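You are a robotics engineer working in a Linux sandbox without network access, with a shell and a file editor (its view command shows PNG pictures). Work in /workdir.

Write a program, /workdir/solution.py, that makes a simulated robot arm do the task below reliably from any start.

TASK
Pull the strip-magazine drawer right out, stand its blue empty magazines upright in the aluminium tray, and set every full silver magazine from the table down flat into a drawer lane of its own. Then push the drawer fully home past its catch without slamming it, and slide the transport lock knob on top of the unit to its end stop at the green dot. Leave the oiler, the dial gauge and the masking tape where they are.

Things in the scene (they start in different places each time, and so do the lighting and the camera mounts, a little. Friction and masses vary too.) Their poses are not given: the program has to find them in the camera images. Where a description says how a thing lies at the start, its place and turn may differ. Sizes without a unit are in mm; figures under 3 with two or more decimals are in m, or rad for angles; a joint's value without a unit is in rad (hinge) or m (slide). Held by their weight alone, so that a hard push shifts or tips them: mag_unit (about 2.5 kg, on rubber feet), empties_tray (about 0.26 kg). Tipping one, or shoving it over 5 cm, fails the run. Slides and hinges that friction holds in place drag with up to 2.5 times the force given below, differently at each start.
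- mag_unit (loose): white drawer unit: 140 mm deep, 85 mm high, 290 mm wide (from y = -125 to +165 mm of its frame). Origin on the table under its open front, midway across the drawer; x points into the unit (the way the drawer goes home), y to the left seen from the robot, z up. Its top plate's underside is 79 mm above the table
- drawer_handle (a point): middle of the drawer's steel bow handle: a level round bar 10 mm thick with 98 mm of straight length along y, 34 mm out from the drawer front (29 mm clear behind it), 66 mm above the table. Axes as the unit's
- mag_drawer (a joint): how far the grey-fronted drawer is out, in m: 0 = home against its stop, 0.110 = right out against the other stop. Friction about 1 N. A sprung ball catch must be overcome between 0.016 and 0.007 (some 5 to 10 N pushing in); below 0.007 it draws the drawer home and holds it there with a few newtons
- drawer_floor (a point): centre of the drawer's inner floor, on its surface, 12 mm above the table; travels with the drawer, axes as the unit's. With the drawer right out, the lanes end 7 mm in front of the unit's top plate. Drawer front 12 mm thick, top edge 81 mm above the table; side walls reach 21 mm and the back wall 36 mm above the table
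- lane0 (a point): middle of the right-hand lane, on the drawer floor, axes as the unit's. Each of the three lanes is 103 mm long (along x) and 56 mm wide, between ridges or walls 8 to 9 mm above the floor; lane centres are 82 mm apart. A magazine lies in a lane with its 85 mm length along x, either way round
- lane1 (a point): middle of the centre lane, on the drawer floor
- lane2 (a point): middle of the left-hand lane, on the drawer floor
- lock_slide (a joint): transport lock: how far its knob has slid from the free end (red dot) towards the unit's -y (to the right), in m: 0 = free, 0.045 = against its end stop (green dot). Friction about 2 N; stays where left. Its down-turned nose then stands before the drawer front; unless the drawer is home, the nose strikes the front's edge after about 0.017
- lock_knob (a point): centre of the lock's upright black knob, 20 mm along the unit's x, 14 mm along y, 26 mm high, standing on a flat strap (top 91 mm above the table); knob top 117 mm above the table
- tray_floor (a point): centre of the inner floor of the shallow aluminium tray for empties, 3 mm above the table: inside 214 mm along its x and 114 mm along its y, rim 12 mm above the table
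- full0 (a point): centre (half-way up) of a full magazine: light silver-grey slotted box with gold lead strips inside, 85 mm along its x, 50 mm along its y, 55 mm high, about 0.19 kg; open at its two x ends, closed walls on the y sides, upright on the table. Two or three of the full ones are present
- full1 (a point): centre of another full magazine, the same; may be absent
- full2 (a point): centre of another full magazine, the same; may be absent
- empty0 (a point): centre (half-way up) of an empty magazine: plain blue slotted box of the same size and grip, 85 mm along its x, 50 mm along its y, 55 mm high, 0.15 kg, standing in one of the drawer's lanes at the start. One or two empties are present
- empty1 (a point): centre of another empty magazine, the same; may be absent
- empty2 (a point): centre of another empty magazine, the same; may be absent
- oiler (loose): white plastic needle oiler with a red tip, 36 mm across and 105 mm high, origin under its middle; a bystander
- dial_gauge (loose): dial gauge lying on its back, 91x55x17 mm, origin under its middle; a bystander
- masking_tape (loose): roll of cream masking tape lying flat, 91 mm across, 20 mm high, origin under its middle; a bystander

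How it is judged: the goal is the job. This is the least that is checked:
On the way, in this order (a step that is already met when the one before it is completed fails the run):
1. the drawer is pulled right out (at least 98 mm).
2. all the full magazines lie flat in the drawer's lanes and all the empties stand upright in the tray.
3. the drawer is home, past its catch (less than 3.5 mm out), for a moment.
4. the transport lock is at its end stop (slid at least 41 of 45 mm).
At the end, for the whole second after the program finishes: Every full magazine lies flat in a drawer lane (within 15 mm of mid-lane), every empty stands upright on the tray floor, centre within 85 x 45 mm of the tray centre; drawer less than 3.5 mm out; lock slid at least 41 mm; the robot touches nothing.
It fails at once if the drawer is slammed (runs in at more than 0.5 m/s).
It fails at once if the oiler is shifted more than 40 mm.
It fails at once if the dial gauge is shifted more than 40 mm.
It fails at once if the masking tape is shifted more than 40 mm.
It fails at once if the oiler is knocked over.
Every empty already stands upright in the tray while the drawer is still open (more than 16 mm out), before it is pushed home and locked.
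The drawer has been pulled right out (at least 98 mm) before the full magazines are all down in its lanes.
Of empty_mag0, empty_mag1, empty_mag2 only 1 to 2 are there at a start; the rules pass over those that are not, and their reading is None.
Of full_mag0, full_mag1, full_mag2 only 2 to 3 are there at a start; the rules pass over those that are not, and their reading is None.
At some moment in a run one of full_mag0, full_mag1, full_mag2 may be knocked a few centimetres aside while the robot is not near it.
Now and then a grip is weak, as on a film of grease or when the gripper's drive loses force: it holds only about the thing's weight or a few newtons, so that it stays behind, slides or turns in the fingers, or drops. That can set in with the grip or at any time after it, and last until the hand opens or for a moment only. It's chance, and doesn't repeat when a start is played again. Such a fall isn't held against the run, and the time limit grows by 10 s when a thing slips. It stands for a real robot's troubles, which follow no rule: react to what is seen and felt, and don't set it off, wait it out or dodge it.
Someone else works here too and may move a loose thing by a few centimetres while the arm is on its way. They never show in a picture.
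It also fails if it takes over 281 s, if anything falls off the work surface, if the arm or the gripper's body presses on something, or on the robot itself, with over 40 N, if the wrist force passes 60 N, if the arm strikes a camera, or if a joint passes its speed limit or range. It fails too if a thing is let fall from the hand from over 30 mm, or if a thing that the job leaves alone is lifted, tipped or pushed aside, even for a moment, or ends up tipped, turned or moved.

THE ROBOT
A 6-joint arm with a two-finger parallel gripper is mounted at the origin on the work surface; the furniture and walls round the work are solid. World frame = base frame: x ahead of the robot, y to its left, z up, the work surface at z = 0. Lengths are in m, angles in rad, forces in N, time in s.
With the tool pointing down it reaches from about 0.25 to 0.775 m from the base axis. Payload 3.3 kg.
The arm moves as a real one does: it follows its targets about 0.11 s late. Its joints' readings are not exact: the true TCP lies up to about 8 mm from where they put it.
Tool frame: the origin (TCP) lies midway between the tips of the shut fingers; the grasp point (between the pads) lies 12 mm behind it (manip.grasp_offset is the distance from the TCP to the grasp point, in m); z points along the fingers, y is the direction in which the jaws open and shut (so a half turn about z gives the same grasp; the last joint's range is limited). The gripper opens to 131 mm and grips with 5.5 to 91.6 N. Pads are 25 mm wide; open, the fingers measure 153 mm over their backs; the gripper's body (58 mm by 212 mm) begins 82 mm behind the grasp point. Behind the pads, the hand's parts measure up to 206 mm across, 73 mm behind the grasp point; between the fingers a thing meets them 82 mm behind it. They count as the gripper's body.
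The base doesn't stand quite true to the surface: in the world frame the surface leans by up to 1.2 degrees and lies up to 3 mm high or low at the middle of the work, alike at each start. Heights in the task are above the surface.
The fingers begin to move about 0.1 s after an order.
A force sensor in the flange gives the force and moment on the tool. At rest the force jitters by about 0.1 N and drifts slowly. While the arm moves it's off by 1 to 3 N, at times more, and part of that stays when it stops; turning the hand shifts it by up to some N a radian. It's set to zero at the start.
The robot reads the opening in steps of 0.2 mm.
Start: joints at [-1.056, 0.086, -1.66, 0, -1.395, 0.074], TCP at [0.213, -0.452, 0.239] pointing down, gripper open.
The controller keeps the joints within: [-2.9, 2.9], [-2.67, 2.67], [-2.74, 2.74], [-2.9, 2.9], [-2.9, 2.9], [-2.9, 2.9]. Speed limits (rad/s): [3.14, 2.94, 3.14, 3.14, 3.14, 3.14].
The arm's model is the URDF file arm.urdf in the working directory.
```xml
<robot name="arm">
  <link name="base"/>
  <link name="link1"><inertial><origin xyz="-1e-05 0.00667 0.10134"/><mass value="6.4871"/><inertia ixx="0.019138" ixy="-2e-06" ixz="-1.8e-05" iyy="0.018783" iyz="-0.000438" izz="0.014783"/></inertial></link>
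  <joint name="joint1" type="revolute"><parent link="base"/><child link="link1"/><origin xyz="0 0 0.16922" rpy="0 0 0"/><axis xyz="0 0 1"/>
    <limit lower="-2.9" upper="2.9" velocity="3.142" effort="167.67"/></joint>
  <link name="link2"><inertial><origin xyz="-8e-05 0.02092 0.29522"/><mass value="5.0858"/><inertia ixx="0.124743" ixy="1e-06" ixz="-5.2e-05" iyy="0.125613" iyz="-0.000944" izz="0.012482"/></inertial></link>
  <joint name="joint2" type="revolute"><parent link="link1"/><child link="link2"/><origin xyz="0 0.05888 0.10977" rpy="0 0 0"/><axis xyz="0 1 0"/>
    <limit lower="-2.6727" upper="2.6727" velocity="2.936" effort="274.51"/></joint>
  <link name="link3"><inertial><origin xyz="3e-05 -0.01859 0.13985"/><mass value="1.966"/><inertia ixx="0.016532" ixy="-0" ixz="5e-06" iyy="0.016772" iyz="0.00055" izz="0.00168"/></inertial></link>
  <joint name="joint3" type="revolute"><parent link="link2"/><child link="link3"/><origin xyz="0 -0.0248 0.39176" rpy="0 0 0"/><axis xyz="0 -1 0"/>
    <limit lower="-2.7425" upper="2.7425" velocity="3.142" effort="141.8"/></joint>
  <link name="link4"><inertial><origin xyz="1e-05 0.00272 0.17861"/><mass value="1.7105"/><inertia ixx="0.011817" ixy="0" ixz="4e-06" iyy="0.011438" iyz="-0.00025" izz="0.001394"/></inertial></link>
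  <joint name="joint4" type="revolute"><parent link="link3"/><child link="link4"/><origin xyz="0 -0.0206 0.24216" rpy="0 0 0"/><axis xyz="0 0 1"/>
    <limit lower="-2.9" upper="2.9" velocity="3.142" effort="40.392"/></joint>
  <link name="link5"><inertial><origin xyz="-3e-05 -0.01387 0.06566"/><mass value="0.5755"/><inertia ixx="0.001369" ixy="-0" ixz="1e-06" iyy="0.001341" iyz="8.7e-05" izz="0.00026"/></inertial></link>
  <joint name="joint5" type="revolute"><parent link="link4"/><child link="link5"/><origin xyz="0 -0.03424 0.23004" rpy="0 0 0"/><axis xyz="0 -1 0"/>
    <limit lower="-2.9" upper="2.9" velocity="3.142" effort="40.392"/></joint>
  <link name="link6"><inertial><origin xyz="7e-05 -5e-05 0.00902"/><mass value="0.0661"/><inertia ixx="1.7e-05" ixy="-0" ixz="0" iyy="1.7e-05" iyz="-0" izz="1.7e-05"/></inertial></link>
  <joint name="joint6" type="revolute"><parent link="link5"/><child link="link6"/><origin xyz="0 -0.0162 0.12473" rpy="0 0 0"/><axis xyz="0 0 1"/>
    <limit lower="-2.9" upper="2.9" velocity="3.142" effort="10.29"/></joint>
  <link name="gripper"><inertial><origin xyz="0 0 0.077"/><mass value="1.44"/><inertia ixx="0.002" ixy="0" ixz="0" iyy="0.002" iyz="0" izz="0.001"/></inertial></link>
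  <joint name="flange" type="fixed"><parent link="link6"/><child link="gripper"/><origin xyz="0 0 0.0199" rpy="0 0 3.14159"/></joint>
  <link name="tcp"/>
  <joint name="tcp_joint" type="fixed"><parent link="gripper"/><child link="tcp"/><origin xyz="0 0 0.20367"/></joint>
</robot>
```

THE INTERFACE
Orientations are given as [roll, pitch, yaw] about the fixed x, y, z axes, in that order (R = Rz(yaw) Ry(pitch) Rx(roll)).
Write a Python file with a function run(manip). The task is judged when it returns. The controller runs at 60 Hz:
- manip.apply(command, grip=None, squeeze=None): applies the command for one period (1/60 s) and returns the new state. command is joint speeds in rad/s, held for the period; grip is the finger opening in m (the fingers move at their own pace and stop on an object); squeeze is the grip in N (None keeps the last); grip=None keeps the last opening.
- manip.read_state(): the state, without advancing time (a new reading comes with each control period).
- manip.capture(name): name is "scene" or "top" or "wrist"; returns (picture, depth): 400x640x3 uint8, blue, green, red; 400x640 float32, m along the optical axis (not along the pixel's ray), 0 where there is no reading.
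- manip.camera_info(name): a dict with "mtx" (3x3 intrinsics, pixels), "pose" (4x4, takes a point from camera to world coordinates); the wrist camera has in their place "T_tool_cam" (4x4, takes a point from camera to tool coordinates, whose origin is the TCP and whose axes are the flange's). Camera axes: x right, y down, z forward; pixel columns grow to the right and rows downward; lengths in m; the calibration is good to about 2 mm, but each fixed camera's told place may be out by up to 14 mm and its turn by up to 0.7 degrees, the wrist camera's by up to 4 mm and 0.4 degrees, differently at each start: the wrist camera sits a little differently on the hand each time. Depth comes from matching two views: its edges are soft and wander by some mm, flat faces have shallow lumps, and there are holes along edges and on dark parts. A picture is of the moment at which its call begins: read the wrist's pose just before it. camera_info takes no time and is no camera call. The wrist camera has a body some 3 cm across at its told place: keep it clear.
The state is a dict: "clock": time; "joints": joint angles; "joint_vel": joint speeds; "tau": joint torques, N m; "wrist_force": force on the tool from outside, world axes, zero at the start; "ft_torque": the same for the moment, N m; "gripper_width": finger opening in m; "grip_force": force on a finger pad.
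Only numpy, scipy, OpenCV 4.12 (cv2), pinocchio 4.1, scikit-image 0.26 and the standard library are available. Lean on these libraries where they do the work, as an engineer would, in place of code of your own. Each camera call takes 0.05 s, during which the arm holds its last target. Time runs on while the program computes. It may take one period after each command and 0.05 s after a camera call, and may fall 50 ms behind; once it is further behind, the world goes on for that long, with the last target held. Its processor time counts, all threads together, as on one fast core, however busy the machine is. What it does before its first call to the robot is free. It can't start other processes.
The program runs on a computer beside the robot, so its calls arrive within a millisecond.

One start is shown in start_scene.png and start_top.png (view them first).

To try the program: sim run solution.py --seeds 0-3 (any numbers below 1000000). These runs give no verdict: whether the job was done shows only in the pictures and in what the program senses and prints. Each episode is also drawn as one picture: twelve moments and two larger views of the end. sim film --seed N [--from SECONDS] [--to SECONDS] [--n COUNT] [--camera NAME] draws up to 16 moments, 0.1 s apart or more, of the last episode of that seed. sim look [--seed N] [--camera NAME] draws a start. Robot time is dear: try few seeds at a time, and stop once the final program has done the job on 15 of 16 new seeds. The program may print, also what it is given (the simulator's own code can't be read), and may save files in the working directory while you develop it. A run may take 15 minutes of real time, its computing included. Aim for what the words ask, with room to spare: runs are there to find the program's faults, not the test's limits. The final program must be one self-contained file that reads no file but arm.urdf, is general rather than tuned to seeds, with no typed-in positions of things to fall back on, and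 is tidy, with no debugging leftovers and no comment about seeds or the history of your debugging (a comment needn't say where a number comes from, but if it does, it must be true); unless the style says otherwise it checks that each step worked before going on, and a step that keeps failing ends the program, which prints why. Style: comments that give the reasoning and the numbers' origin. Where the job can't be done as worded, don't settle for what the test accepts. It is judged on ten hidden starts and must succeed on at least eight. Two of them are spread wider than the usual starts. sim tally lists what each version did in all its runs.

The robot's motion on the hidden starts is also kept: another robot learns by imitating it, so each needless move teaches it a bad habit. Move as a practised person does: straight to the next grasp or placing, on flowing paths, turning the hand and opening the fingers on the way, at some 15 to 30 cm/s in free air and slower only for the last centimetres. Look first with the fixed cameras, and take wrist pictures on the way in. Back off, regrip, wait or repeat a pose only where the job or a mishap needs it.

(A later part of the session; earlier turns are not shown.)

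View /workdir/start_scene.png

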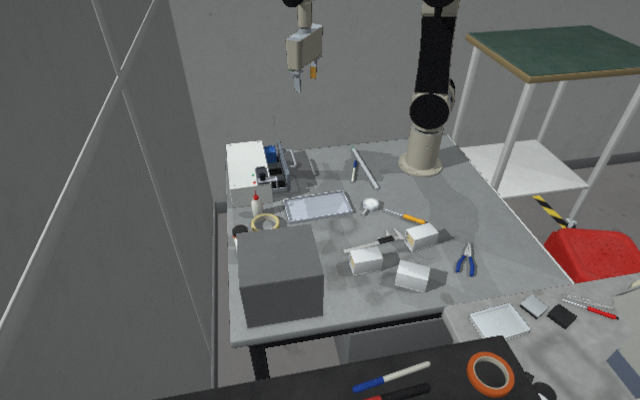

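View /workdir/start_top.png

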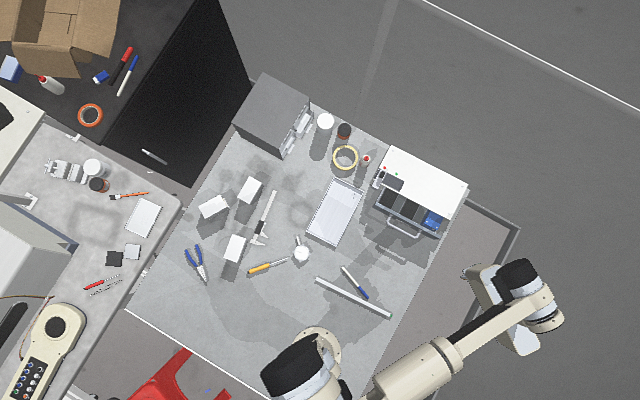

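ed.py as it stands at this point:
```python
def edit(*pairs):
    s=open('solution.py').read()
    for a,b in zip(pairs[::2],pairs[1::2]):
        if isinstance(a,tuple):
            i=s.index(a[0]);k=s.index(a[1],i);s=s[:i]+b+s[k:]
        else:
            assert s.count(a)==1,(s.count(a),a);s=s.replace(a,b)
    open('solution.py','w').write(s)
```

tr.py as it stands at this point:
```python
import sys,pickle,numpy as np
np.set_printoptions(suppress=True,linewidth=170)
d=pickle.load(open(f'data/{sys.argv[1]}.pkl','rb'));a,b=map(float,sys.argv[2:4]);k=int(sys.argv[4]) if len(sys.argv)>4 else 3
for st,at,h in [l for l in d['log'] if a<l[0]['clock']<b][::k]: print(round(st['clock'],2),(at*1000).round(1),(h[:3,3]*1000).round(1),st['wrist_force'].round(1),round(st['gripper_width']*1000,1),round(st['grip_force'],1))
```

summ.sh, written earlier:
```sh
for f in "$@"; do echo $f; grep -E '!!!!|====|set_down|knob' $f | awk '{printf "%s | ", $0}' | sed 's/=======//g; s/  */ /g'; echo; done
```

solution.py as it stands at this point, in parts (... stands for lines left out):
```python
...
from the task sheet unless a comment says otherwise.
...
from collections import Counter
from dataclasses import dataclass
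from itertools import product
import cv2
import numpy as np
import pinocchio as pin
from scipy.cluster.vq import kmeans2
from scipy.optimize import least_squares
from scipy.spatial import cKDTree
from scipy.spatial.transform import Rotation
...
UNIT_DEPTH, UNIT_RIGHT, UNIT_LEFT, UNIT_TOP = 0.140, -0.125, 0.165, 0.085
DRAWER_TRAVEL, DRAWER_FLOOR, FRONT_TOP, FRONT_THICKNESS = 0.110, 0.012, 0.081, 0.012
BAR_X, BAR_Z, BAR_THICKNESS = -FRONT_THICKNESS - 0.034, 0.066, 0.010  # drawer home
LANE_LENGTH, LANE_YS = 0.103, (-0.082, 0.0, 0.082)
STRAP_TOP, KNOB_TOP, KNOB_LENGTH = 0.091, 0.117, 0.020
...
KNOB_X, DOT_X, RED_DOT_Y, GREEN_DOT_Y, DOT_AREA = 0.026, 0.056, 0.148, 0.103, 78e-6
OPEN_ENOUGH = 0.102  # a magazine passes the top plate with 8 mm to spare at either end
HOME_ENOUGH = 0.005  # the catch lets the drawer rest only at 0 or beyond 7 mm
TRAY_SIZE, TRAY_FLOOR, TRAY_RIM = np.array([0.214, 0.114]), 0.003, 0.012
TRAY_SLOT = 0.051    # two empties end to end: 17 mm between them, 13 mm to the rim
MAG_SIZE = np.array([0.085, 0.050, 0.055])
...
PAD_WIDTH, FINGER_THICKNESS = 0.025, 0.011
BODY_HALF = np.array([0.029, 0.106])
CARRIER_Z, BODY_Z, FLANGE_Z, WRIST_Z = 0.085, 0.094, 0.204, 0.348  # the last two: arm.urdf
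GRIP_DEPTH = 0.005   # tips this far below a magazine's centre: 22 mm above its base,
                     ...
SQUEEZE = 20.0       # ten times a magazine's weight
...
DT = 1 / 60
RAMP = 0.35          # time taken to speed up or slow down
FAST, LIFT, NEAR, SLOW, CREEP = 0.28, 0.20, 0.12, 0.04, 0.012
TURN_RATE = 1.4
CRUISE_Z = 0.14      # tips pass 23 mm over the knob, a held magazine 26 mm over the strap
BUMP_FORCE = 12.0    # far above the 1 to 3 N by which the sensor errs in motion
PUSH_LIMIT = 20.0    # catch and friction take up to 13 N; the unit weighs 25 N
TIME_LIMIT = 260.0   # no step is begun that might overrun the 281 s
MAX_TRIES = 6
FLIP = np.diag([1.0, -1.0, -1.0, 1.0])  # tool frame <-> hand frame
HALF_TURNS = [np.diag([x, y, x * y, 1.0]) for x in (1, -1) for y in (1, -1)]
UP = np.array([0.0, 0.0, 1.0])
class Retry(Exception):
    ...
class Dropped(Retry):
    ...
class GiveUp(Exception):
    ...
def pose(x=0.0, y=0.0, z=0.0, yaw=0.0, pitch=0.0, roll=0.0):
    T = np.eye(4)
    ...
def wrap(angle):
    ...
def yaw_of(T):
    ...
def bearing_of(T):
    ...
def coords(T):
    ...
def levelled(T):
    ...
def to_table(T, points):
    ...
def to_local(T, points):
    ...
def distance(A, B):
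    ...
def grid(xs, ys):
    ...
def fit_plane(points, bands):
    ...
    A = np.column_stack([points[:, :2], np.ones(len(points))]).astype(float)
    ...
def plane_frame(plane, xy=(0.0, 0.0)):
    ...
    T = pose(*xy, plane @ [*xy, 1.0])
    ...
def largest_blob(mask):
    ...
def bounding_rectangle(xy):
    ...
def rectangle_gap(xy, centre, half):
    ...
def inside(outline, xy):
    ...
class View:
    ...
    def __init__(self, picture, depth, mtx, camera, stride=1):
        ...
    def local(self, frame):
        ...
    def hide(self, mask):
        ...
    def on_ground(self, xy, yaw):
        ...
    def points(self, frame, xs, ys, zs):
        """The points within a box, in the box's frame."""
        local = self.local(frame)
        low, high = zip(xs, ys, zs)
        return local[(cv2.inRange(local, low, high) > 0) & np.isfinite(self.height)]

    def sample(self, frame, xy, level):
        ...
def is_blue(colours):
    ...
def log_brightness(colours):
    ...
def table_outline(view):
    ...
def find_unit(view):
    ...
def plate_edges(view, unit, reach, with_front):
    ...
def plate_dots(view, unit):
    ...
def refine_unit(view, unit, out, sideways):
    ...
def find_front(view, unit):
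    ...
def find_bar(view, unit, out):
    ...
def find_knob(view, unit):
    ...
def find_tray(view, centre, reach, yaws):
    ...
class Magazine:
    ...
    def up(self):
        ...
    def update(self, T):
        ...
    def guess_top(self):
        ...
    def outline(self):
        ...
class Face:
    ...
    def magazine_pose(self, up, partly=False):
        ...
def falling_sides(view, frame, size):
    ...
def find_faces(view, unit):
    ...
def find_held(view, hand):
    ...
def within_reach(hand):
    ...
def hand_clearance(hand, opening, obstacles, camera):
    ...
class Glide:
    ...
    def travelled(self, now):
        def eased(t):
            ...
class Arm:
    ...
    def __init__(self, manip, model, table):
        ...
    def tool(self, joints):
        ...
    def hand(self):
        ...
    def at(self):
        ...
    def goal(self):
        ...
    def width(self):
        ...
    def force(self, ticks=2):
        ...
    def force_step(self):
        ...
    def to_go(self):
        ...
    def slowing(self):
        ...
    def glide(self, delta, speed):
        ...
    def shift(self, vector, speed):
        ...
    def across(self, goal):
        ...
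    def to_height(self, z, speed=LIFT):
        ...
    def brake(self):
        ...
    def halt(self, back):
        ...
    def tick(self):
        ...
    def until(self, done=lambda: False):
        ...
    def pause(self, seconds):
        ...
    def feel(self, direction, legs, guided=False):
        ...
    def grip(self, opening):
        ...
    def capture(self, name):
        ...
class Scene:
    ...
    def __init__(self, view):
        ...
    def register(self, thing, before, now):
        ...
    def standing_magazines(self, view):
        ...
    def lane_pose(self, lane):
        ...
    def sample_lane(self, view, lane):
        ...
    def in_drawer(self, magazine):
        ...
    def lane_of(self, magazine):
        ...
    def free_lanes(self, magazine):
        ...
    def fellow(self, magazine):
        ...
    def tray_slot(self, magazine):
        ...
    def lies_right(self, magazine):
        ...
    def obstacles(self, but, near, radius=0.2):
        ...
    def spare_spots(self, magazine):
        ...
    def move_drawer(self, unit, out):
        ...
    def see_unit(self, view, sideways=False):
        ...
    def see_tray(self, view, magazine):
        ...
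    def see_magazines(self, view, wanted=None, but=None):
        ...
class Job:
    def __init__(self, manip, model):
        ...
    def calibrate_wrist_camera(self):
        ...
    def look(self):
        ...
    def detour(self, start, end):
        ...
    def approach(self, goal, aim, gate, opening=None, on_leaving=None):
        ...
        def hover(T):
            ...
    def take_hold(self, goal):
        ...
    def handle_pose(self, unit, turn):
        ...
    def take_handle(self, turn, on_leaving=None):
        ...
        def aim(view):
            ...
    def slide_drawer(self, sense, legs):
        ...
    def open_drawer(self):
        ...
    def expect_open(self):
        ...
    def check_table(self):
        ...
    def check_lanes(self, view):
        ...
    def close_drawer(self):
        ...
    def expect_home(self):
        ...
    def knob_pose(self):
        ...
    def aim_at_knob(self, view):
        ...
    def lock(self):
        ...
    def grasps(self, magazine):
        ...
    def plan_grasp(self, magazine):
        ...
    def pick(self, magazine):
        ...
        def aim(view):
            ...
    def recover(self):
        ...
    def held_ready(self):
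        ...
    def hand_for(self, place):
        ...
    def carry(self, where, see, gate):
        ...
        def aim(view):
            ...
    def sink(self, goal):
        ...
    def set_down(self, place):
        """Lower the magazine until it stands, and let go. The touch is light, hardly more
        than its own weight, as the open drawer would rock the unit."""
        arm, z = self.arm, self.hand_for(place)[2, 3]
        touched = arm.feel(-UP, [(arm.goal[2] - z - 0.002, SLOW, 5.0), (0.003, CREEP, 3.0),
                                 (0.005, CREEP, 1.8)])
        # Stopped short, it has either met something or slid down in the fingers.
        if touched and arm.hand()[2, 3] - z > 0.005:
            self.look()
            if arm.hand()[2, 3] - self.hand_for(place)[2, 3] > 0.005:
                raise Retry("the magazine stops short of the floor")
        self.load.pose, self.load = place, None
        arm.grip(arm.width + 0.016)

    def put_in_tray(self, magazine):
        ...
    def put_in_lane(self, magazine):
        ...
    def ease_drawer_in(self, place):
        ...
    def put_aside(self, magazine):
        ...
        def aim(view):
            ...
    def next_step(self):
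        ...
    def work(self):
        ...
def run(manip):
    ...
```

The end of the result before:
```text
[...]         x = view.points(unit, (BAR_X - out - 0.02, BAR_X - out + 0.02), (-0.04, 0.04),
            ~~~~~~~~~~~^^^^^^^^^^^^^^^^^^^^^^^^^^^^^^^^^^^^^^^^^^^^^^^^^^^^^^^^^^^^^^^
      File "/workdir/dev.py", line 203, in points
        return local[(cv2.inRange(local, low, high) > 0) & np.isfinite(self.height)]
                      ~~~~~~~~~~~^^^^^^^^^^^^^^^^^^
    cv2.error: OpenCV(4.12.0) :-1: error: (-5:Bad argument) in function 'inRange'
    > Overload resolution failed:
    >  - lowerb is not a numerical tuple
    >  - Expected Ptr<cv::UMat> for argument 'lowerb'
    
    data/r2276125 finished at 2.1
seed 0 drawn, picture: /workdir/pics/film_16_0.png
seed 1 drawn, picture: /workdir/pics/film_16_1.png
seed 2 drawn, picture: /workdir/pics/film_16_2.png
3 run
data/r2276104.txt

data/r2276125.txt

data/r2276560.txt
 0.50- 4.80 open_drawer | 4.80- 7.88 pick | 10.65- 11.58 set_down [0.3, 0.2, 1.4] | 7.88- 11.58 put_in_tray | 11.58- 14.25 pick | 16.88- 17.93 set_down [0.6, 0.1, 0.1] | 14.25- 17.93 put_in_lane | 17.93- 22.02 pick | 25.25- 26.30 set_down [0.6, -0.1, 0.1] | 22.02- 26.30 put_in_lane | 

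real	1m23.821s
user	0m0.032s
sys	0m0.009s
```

```bash
cd /workdir; python3 - <<'E'
from ed import edit
edit("        low, high = zip(xs, ys, zs)\n        return local[(cv2.inRange(local, low, high) > 0) & np.isfinite(self.height)]",
"        low, high = np.array([xs, ys, zs], float).T.tolist()\n        return local[(cv2.inRange(local, tuple(low), tuple(high)) > 0) & np.isfinite(self.height)]")
E
wc solution.py; cat > pk.py <<'E'
import sys,pickle,numpy as np
for n in sys.argv[1:]:
    d=pickle.load(open(n,'rb'));f=np.array([l[0]['wrist_force'] for l in d['log']]);t=np.array([l[0]['clock'] for l in d['log']])
    from scipy.ndimage import median_filter
    r=np.linalg.norm(f-median_filter(f,(121,1)),axis=1);o=[]
    for i in range(len(r)):
        if r[i]>8 and r[i]==r[max(i-30,0):i+30].max(): o.append(f'{t[i]:.2f}:{r[i]:.0f}')
    print(n,' '.join(o))
E
python3 pk.py data/r2276560.pkl; python3 tr.py r2276560 2.9 4.9 3;python3 tr.py r2276560 10.8 11.6 2; cat data/r2276560.txt | cut -c1-200
```

```text
 1387  8396 68302 solution.py
data/r2276560.pkl 3.55:10 4.57:10 11.42:30
2.92 [  400.5  -221.4    57.9 -2027.8     0.      0. ] [ 400.3 -221.    60.1] [-3.8 -0.5 -0.6] 30.1 0.0
2.97 [  400.5  -221.4    57.9 -2027.8     0.      0. ] [ 400.3 -221.1   58.6] [-3.9 -0.4 -0.1] 30.1 0.0
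3.02 [  400.5  -221.4    57.9 -2027.8     0.      0. ] [ 400.5 -221.3   58.1] [-3.5 -0.4  0.3] 30.1 0.0
3.07 [  400.5  -221.4    57.9 -2027.8     0.      0. ] [ 400.7 -221.4   58.1] [-3.7 -0.6  0.7] 29.1 0.0
3.12 [  400.5  -221.4    57.9 -2027.8     0.      0. ] [ 400.8 -221.5   58.1] [-3.4 -0.3  0.6] 22.0 0.0
3.17 [  400.5  -221.4    57.9 -2027.8     0.      0. ] [ 400.8 -221.6   58.1] [-3.8 -0.5  0.5] 11.9 0.0
3.22 [  400.5  -221.4    57.9 -2027.8     0.      0. ] [ 400.9 -221.6   58.1] [-4.1  0.3  2.2] 9.4 20.0
3.27 [  400.4  -221.4    57.9 -2027.8     0.      0. ] [ 400.9 -221.7   58.1] [-4.5  0.2  1.5] 9.4 20.0
3.32 [  400.   -221.2    57.9 -2027.8     0.      0. ] [ 400.9 -221.7   58.1] [-4.6  0.3  1.6] 9.4 20.0
3.37 [  398.8  -220.6    57.9 -2027.8     0.      0. ] [ 400.9 -221.7   58. ] [-3.5 -0.3  2.6] 9.4 20.0
3.42 [  396.5  -219.5    57.9 -2027.8     0.      0. ] [ 400.8 -221.6   57.9] [-0.7 -0.6  7.2] 9.4 20.0
3.47 [  393.   -217.8    58.  -2027.8     0.      0. ] [ 400.3 -221.4   57.7] [ 0.6 -0.2  6.7] 9.4 20.0
3.52 [  388.6  -215.6    58.  -2027.8     0.      0. ] [ 398.7 -220.6   57.5] [1.7 2.9 5.9] 9.4 20.0
3.57 [  383.5  -212.9    58.1 -2027.8     0.      0. ] [ 395.8 -219.3   57.4] [3.6 6.1 4.7] 9.4 20.0
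3.62 [  378.1  -210.2    58.1 -2027.8     0.      0. ] [ 391.6 -217.4   57.4] [3.7 5.4 4.1] 9.4 20.0
3.67 [  372.8  -207.4    58.2 -2027.8     0.      0. ] [ 386.6 -215.2   57.3] [2.4 5.5 3.7] 9.4 20.0
3.72 [  367.5  -204.7    58.2 -2027.8     0.      0. ] [ 380.9 -212.8   57.4] [2.2 5.1 3.2] 9.4 20.0
3.77 [  362.7  -202.2    58.2 -2027.8     0.      0. ] [ 375.2 -210.2   57.4] [1.8 5.5 2.1] 9.4 20.0
3.82 [  358.6  -200.1    58.2 -2027.8     0.      0. ] [ 369.7 -207.6   57.4] [2.2 4.9 1.7] 9.4 20.0
3.87 [  355.6  -198.5    58.2 -2027.8     0.      0. ] [ 364.5 -205.1   57.5] [0.8 5.  1.2] 9.4 20.0
3.92 [  353.5  -197.4    58.2 -2027.8     0.      0. ] [ 360.  -202.8   57.5] [0.1 4.7 1. ] 9.4 20.0
3.97 [  352.4  -196.7    58.2 -2027.8     0.      0. ] [ 356.4 -200.9   57.6] [-0.1  3.8  0.4] 9.4 20.0
4.02 [  351.8  -196.3    58.2 -2027.8     0.      0. ] [ 353.8 -199.6   57.6] [-0.7  3.2  0.8] 9.4 20.0
4.07 [  351.4  -196.1    58.2 -2027.8     0.      0. ] [ 352.2 -198.8   57.7] [-0.4  2.3  0.8] 9.4 20.0
4.12 [  351.   -195.8    58.2 -2027.8     0.      0. ] [ 351.4 -198.3   57.7] [-1.7 -1.2  0.1] 9.4 20.0
4.17 [  350.6  -195.6    58.1 -2027.8     0.      0. ] [ 351.  -198.    57.7] [-2.4 -2.4 -0.7] 9.4 20.0
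4.22 [  350.1  -195.4    58.1 -2027.8     0.      0. ] [ 350.6 -197.8   57.8] [-2.9 -4.2 -0.9] 9.4 20.0
4.27 [  349.6  -195.2    58.  -2027.8     0.      0. ] [ 350.3 -197.6   57.8] [-3.5 -5.3 -1.1] 9.4 20.0
4.32 [  349.1  -195.     58.  -2027.8     0.      0. ] [ 349.8 -197.3   57.8] [-3.5 -5.5 -1.5] 9.4 20.0
4.37 [  348.5  -194.8    58.  -2027.8     0.      0. ] [ 349.3 -196.9   57.8] [-3.7 -5.5 -1.9] 9.4 20.0
4.42 [  347.9  -194.6    57.9 -2027.8     0.      0. ] [ 348.8 -196.4   57.8] [-3.5 -5.5 -2.6] 9.4 20.0
4.47 [  347.3  -194.4    57.8 -2027.8     0.      0. ] [ 348.4 -196.1   57.9] [-1.3 -5.2 -4.9] 9.4 20.0
4.52 [  346.8  -194.2    57.7 -2027.8     0.      0. ] [ 348.4 -195.9   57.9] [ 1.2 -4.7 -6.9] 9.4 20.0
4.57 [  348.7  -195.8    58.  -2027.5    -1.5     2.5] [ 348.3 -195.6   58. ] [ 2.2 -3.8 -7.8] 9.4 20.0
4.62 [  348.7  -195.8    58.  -2027.5    -1.5     2.5] [ 348.  -195.4   58. ] [ 0.4 -3.4 -7.3] 9.4 20.0
4.67 [  348.7  -195.8    58.  -2027.5    -1.5     2.5] [ 348.1 -195.4   58. ] [-4.3 -0.4  0.5] 10.4 0.0
4.72 [  348.7  -195.8    58.  -2027.5    -1.5     2.5] [ 348.  -195.4   58. ] [-3.3 -0.6 -0.2] 17.3 0.0
4.77 [  348.7  -195.8    58.  -2027.5    -1.5     2.5] [ 348.  -195.4   58. ] [-3.4 -0.2 -0.1] 25.4 0.0
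4.82 [  348.7  -195.8    58.  -2027.5    -1.5     2.5] [ 348.  -195.4   58. ] [-3.3 -0.3 -0.1] 28.4 0.0
4.87 [  348.7  -195.8    58.4 -2027.5    -1.5     2.5] [ 348.  -195.4   58. ] [-3.2 -0.7 -0. ] 29.4 0.0
10.82 [ 519.9   26.5   43.4 -458.7   -5.6    0. ] [521.6  27.3  59.9] [ 1.1  3.3 -1.9] 49.9 20.0
10.85 [ 519.9   26.5   40.9 -458.7   -5.6    0. ] [521.   27.2  54.5] [ 1.   3.3 -1.7] 49.9 20.0
10.88 [ 519.9   26.5   39.1 -458.7   -5.6    0. ] [520.5  27.1  49.7] [ 1.7  2.2 -2.5] 49.9 20.0
10.92 [ 519.9   26.5   37.7 -458.7   -5.6    0. ] [520.   27.   45.7] [ 1.7  2.9 -2.3] 49.9 20.0
10.95 [ 519.9   26.5   36.5 -458.7   -5.6    0. ] [519.7  26.9  42.5] [ 1.6  2.9 -1.8] 49.9 20.0
10.98 [ 519.9   26.5   35.2 -458.7   -5.6    0. ] [519.6  26.8  40. ] [ 1.5  2.4 -1.7] 49.9 20.0
11.02 [ 519.9   26.5   33.9 -458.7   -5.6    0. ] [519.6  26.7  38.3] [ 1.5  2.6 -1.6] 49.9 20.0
11.05 [ 519.9   26.5   32.6 -458.7   -5.6    0. ] [519.9  26.7  37. ] [ 1.4  2.7 -1.2] 49.9 20.0
11.08 [ 519.9   26.5   31.3 -458.7   -5.6    0. ] [520.2  26.7  36.1] [ 1.1  2.7 -0.5] 49.9 20.0
11.12 [ 519.9   26.5   30.2 -458.7   -5.6    0. ] [520.6  26.7  35.1] [ 1.7  2.5 -1.1] 49.9 20.0
11.15 [ 519.9   26.5   29.1 -458.7   -5.6    0. ] [520.9  26.7  34.2] [ 1.9  2.4 -1.4] 49.9 20.0
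11.18 [ 519.9   26.5   28.2 -458.7   -5.6    0. ] [521.   26.7  33.1] [ 1.7  2.6 -0.9] 49.9 20.0
11.22 [ 519.9   26.5   27.4 -458.7   -5.6    0. ] [521.   26.7  32. ] [ 1.7  2.6 -0.7] 49.9 20.0
11.25 [ 519.9   26.5   26.8 -458.7   -5.6    0. ] [521.   26.7  30.9] [ 1.8  2.5 -1.2] 49.9 20.0
11.28 [ 519.9   26.5   26.2 -458.7   -5.6    0. ] [520.8  26.6  29.8] [ 1.8  2.3 -1.2] 49.9 20.0
11.32 [ 519.9   26.5   25.8 -458.7   -5.6    0. ] [520.7  26.6  28.8] [ 1.8  3.  -1.1] 49.9 20.0
11.35 [ 519.9   26.5   25.5 -458.7   -5.6    0. ] [520.5  26.6  28. ] [ 2.   2.8 -1.6] 49.9 20.0
11.38 [ 520.5   26.6   27.8 -458.3   -6.7    0.7] [520.5  26.6  27.3] [-1.6  4.6 25.1] 49.9 20.0
11.42 [ 520.5   26.6   27.8 -458.3   -6.7    0.7] [520.5  26.6  27.3] [-2.   4.9 28.6] 49.9 20.0
11.45 [ 520.5   26.6   27.8 -458.3   -6.7    0.7] [520.5  26.6  27.3] [-1.8  4.8 28.2] 49.9 20.0
11.48 [ 520.5   26.6   27.8 -458.3   -6.7    0.7] [520.5  26.6  27.3] [ 1.3  2.9 -0.6] 50.7 0.0
11.52 [ 520.5   26.6   27.8 -458.3   -6.7    0.7] [520.3  26.6  27. ] [4.2 3.  3.1] 54.9 0.0
11.55 [ 520.5   26.6   27.8 -458.3   -6.7    0.7] [520.3  26.6  27. ] [1.8 2.5 0.1] 60.1 0.0
11.58 [ 520.5   26.6   27.8 -458.3   -6.7    0.7] [520.4  26.6  27.1] [ 1.2  2.4 -0.7] 63.2 0.0
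  1.57-  1.67 look (3, [352.6, -266.7, 200.9, -1826.8, 4.1], '')
  1.67-  1.67 see_unit (True, [488.5, -264.1, 3.6, -456.3, 0.0], 53.2)
  2.13-  2.23 look (4, [402.1, -221.7, 155.6, -2027.8, 1.4], '')
  2.23-  2.23 see_unit (True, [488.7, -264.8, 3.4, -457.0, 0.0], 52.3)
  2.95-  3.23 grip 9.4
  3.23-  4.55 feel (True, [348.3, -195.6, 58.0, -2027.5])
  4.55-  4.80 grip 27.7
  0.50-  4.80 open_drawer =======
  6.23-  6.33 look (5, [389.4, -282.2, 143.1, -844.8, -8.3], '')
  6.33-  6.33 see_unit (True, [487.5, -264.0, 3.5, -459.1, 0.0], 110.0)
  6.33-  6.33 see_magazines [(1, [396.7, -311.9, 42.5, -426.3, -2.0, 1.0])]
  6.75-  6.85 look (6, [401.1, -312.9, 128.6, -424.5, -13.3], '')
  6.85-  6.85 see_unit (True, [487.8, -264.6, 3.6, -453.9, 0.0], 110.0)
  6.85-  6.85 see_magazines [(1, [396.4, -311.0, 42.7, -430.1, -5.7, -0.2])]
  7.60-  7.88 grip 49.9
  4.80-  7.88 pick =======
  9.68-  9.78 look (7, [492.6, -38.0, 142.2, -457.8, -6.0], [0.5, 0.0, 5.7, 0.0, 8.4, 0.0])
  9.78-  9.78 see_magazines [(0, [597.1, 197.5, 29.4, 2895.3, -1.3, 4.1])]
  9.78-  9.78 see_tray (True, [517.1, 28.4, 1.7, -458.7])
 10.15- 10.25 look (8, [519.8, 28.0, 129.2, -460.0, -15.5], [0.5, 0.0, 5.6, 0.0, 5.6, 0.0])
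 10.25- 10.25 see_magazines [(0, [598.7, 198.3, 28.9, 2916.1, -2.4, 7.2])]
 10.25- 10.25 see_tray (True, [520.3, 26.3, 0.6, -458.7])
 10.65- 11.37 feel (True, [520.5, 26.6, 27.3, -458.3])
 11.37- 11.58 grip 63.2
 10.65- 11.58 set_down [0.3, 0.2, 1.4]
  7.88- 11.58 put_in_tray =======
 12.60- 12.70 look (9, [573.5, 134.3, 144.2, -311.0, -8.9], '')
 12.70- 12.70 see_magazines [(1, [520.8, 26.7, 31.8, -460.2, 3.3, -4.9]), (0, [600.1, 195.7, 28.4, 2909.7, -4.2, 1.5])]
 13.12- 13.22 look (10, [603.2, 194.2, 119.4, -234.8, -2.8], '')
 13.22- 13.22 see_magazines [(0, [599.6, 195.2, 28.3, 2909.1, -3.1, 2.0])]
 13.97- 14.25 grip 49.9
 11.58- 14.25 pick =======
 16.08- 16.18 look (11, [495.5, -98.2, 142.5, -409.3, -0.0], [1.7, 0.0, 5.6, 0.0, 1.6, 0.0])
 16.18- 16.18 see_unit (True, [489.6, -266.8, 2.0, -455.2, 0.0], 110.0)
 16.47- 16.57 look (12, [474.3, -165.2, 139.1, -453.4, -8.9], [1.7, 0.0, 5.6, 0.0, 0.9, 0.0])
 16.57- 16.57 see_unit (True, [489.0, -266.4, 2.5, -454.5, 0.0], 110.0)
 16.88- 17.72 feel (True, [471.4, -166.4, 36.7, -453.9])
 17.72- 17.93 grip 63.0
 16.88- 17.93 set_down [0.6, 0.1, 0.1]
 14.25- 17.93 put_in_lane =======
 20.08- 20.18 look (13, [465.8, 251.3, 143.2, -975.5, -4.4], '')
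 20.18- 20.18 see_magazines [(0, [460.8, 315.0, 27.6, 2140.7, 2.6, 5.5])]
 20.58- 20.68 look (14, [464.2, 315.0, 119.0, -1004.1, -3.6], '')
 20.68- 20.68 see_magazines [(0, [464.0, 316.6, 27.4, 2049.6, -0.5, 4.3])]
 20.88- 20.98 look (15, [462.6, 315.6, 74.3, -1058.1, -1.7], '')
 20.98- 20.98 see_magazines [(0, [463.9, 315.9, 27.7, 2065.0, -0.6, 3.0])]
 21.73- 22.02 grip 49.9
 17.93- 22.02 pick =======
 24.48- 24.58 look (16, [438.9, -173.4, 142.0, -526.9, -1.7], [0.8, 0.0, 5.5, 0.0, 1.4, 0.0])
 24.58- 24.58 see_unit (True, [489.0, -265.2, 2.5, -456.8, 0.0], 110.0)
 24.83- 24.93 look (17, [435.6, -237.6, 137.6, -462.8, -3.3], [0.8, 0.0, 5.4, 0.0, 1.8, 0.0])
 24.93- 24.93 see_unit (True, [488.5, -265.3, 3.0, -455.1, 0.0], 110.0)
 25.25- 26.08 feel (True, [435.7, -239.4, 37.4, -454.4])
 26.08- 26.30 grip 63.2
 25.25- 26.30 set_down [0.6, -0.1, 0.1]
 22.02- 26.30 put_in_lane =======
 27.03- 27.13 look (19, [430.8, -239.1, 125.8, -364.7, -4.7], '')
 27.13- 27.13 see_unit (True, [488.4, -265.1, 3.1, -454.8, 0.0], 110.0)
 27.80- 27.90 look (20, [374.2, -213.0, 142.4, 670.5, -1.5], '')
 27.90- 27.90 see_unit (True, [487.8, -264.3, 2.7, -452.8, 0.0], 109.2)
 28.28- 28.38 look (21, [349.6, -199.9, 133.6, 1107.7, 1.3], '')
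```

```bash
cd /workdir; python3 - <<'E'
from ed import edit
edit("""[(arm.goal[2] - z - 0.002, SLOW, 5.0), (0.003, CREEP, 3.0),
                                 (0.005, CREEP, 1.8)])""","""[(arm.goal[2] - z - 0.006, SLOW, 5.0), (0.004, CREEP, 3.0),
                                 (0.007, CREEP, 1.8)])""")
E
rm data/r*; python3 mkdev.py; time sim run dev.py --seeds 0-3; sh summ.sh data/r*.txt; python3 pk.py data/r*.pkl
```

```text
seed 0: ran (61.58 s, 0.58 s of it while the program computed)
  peaks (forces smoothed over 0.04 s; joint_speed as a share of its limit): {'wrist_N': 16.28, 'joint_speed': 0.59}; upsets: ['full_mag0 knocked at 54.2 s']
  printed:
    41.8 s: the magazine stops short of the floor
    43.9 s: the magazine stops short of the floor
    56.6 s: the lock is not at its end stop
    Done: magazines exchanged, drawer home and locked.
    data/r2278007 finished at 59.9
seed 1: ran (38.38 s, 0.58 s of it while the program computed)
  peaks (forces smoothed over 0.04 s; joint_speed as a share of its limit): {'wrist_N': 20.55, 'joint_speed': 0.58}
  printed:
    Done: magazines exchanged, drawer home and locked.
    data/r2277665 finished at 36.8
seed 2: ran (61.73 s, 0.55 s of it while the program computed)
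  peaks (forces smoothed over 0.04 s; joint_speed as a share of its limit): {'wrist_N': 21.79, 'joint_speed': 0.56}; upsets: ['full_mag0 was moved 19 mm at 11.8 s', 'full_mag2 knocked at 55.0 s']
  printed:
    31.3 s: the magazine slipped out of the fingers
    48.7 s: the lock is not at its end stop
    51.3 s: the lock is not at its end stop
    53.9 s: the lock is not at its end stop
    56.6 s: the lock is not at its end stop
    Done: magazines exchanged, drawer home and locked.
    data/r2278252 finished at 60.0
seed 3: ran (44.85 s, 0.6 s of it while the program computed)
  peaks (forces smoothed over 0.04 s; joint_speed as a share of its limit): {'wrist_N': 20.07, 'joint_speed': 0.57}; upsets: ['full_mag0 was moved 25 mm at 12.2 s']
  printed:
    Done: magazines exchanged, drawer home and locked.
    data/r2277792 finished at 43.2
seed 0 drawn, picture: /workdir/pics/film_20_0.png
seed 1 drawn, picture: /workdir/pics/film_20_1.png
seed 2 drawn, picture: /workdir/pics/film_20_2.png
seed 3 drawn, picture: /workdir/pics/film_20_3.png
4 run
data/r2277665.txt
 0.41- 4.71 open_drawer | 4.71- 7.79 pick | 10.81- 12.03 set_down [0.3, 0.3, 1.3] | 7.79- 12.03 put_in_tray | 12.03- 14.69 pick | 17.31- 18.61 set_down [0.5, -0.0, 0.1] | 14.69- 18.61 put_in_lane | 18.61- 22.62 pick | 25.86- 27.18 set_down [0.6, -0.1, -0.0] | 22.62- 27.18 put_in_lane | 27.18- 32.38 close_drawer | 33.41- 33.41 aim_at_knob [0.02484941 0.144627 ] | 33.76- 33.76 aim_at_knob [0.02647313 0.14481037] | 36.83- 36.83 aim_at_knob [0.02584545 0.10436927] | 32.38- 36.83 lock | 
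data/r2277792.txt
 0.42- 4.66 open_drawer | 4.66- 7.79 pick | 10.24- 11.46 set_down [0.4, 0.3, 1.3] | 7.79- 11.46 put_in_tray | 11.46- 14.97 pick | 18.26- 19.59 set_down [0.5, -0.0, -0.3] | 14.97- 19.59 put_in_lane | 19.59- 22.07 pick | 24.14- 25.36 set_down [0.4, 0.3, 1.3] | 22.07- 25.36 put_in_tray | 25.36- 28.93 pick | 32.01- 33.36 set_down [0.5, 0.3, -0.5] | 28.93- 33.36 put_in_lane | 33.36- 38.48 close_drawer | 39.52- 39.52 aim_at_knob [0.02458588 0.14472613] | 39.85- 39.85 aim_at_knob [0.02557768 0.14514885] | 43.25- 43.25 aim_at_knob [0.02569443 0.10345113] | 38.48- 43.25 lock | 
data/r2278007.txt
 0.42- 4.58 open_drawer | 4.58- 7.69 pick | 10.41- 11.66 set_down [0.5, 0.1, 0.9] | 7.69- 11.66 put_in_tray | 11.66- 14.62 pick | 17.64- 18.98 set_down [0.5, 0.0, -0.3] | 14.62- 18.98 put_in_lane | 18.98- 21.56 pick | 24.38- 25.62 set_down [0.5, 0.3, 0.7] | 21.56- 25.62 put_in_tray | 25.62- 28.56 pick | 31.91- 33.29 set_down [0.5, -0.3, -0.8] | 28.56- 33.29 put_in_lane | 33.29- 37.51 pick | 41.76- 41.83 set_down !!!! the magazine stops short of the floor | 37.51- 41.83 put_in_lane !!!! the magazine stops short of the floor | 43.88- 43.94 set_down !!!! the magazine stops short of the floor | 41.83- 43.94 put_in_lane !!!! the magazine stops short of the floor | 46.99- 48.02 set_down [2.4, -0.2, -1.1] | 43.94- 48.02 put_in_lane | 48.02- 52.91 close_drawer | 53.94- 53.94 aim_at_knob [0.02406226 0.1450582 ] | 54.26- 54.26 aim_at_knob [0.02578572 0.14493977] | 56.66- 56.66 aim_at_knob [0.02615673 0.13182744] | 52.91- 56.66 lock !!!! the lock is not at its end stop | 56.76- 56.76 aim_at_knob [0.02562875 0.13154412] | 57.02- 57.02 aim_at_knob [0.02599599 0.13129284] | 59.92- 59.92 aim_at_knob [0.02594793 0.1041991 ] | 56.66- 59.92 lock | 
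data/r2278252.txt
 0.36- 4.51 open_drawer | 4.51- 7.61 pick | 9.64- 10.89 set_down [0.3, 0.3, 0.8] | 7.61- 10.89 put_in_tray | 10.89- 13.84 pick | 16.62- 18.01 set_down [0.7, 0.1, -0.9] | 13.84- 18.01 put_in_lane | 18.01- 21.89 pick | 24.96- 26.29 set_down [0.4, 0.0, -0.4] | 21.89- 26.29 put_in_lane | 26.29- 30.84 pick | 30.84- 31.31 put_in_lane !!!! the magazine slipped out of the fingers | 31.31- 32.08 recover | 32.08- 33.69 pick | 39.33- 40.24 set_down [2.0, -0.0, 0.3] | 33.69- 40.24 put_in_lane | 40.24- 45.06 close_drawer | 46.08- 46.08 aim_at_knob [0.0245254 0.14089395] | 46.41- 46.41 aim_at_knob [0.02523821 0.14132838] | 48.77- 48.77 aim_at_knob [0.0261828 0.13163267] | 45.06- 48.77 lock !!!! the lock is not at its end stop | 48.88- 48.88 aim_at_knob [0.02582198 0.13162244] | 49.16- 49.16 aim_at_knob [0.02580324 0.13192629] | 51.34- 51.34 aim_at_knob [0.02551702 0.13223918] | 48.77- 51.34 lock !!!! the lock is not at its end stop | 51.44- 51.44 aim_at_knob [0.02605755 0.13186786] | 51.79- 51.79 aim_at_knob [0.02589704 0.1323496 ] | 53.96- 53.96 aim_at_knob [0.02629057 0.13192737] | 51.34- 53.96 lock !!!! the lock is not at its end stop | 54.06- 54.06 aim_at_knob [0.02541364 0.13174624] | 54.48- 54.48 aim_at_knob [0.02616068 0.13102682] | 56.64- 56.64 aim_at_knob [0.0256198 0.12900307] | 53.96- 56.64 lock !!!! the lock is not at its end stop | 56.74- 56.74 aim_at_knob [0.02643869 0.12906426] | 57.16- 57.16 aim_at_knob [0.02518793 0.12906579] | 59.99- 59.99 aim_at_knob [0.02569968 0.10445462] | 56.64- 59.99 lock | 
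data/r2277665.pkl 3.48:11 4.47:10 11.84:23 18.48:9 31.69:14 34.98:9
data/r2277792.pkl 3.48:11 4.44:9 8.09:8 11.28:17 25.18:23 37.78:15
data/r2278007.pkl 3.39:10 4.36:9 11.46:14 33.09:9 41.76:8 43.88:11 47.84:15 52.31:14 55.73:17 58.26:13 59.01:9
data/r2278252.pkl 3.39:12 4.29:10 10.71:18 40.06:13 44.46:15 47.84:17 50.41:20 53.02:21 55.71:24 58.39:15 59.06:9

real	2m30.617s
user	0m0.045s
sys	0m0.048s
```

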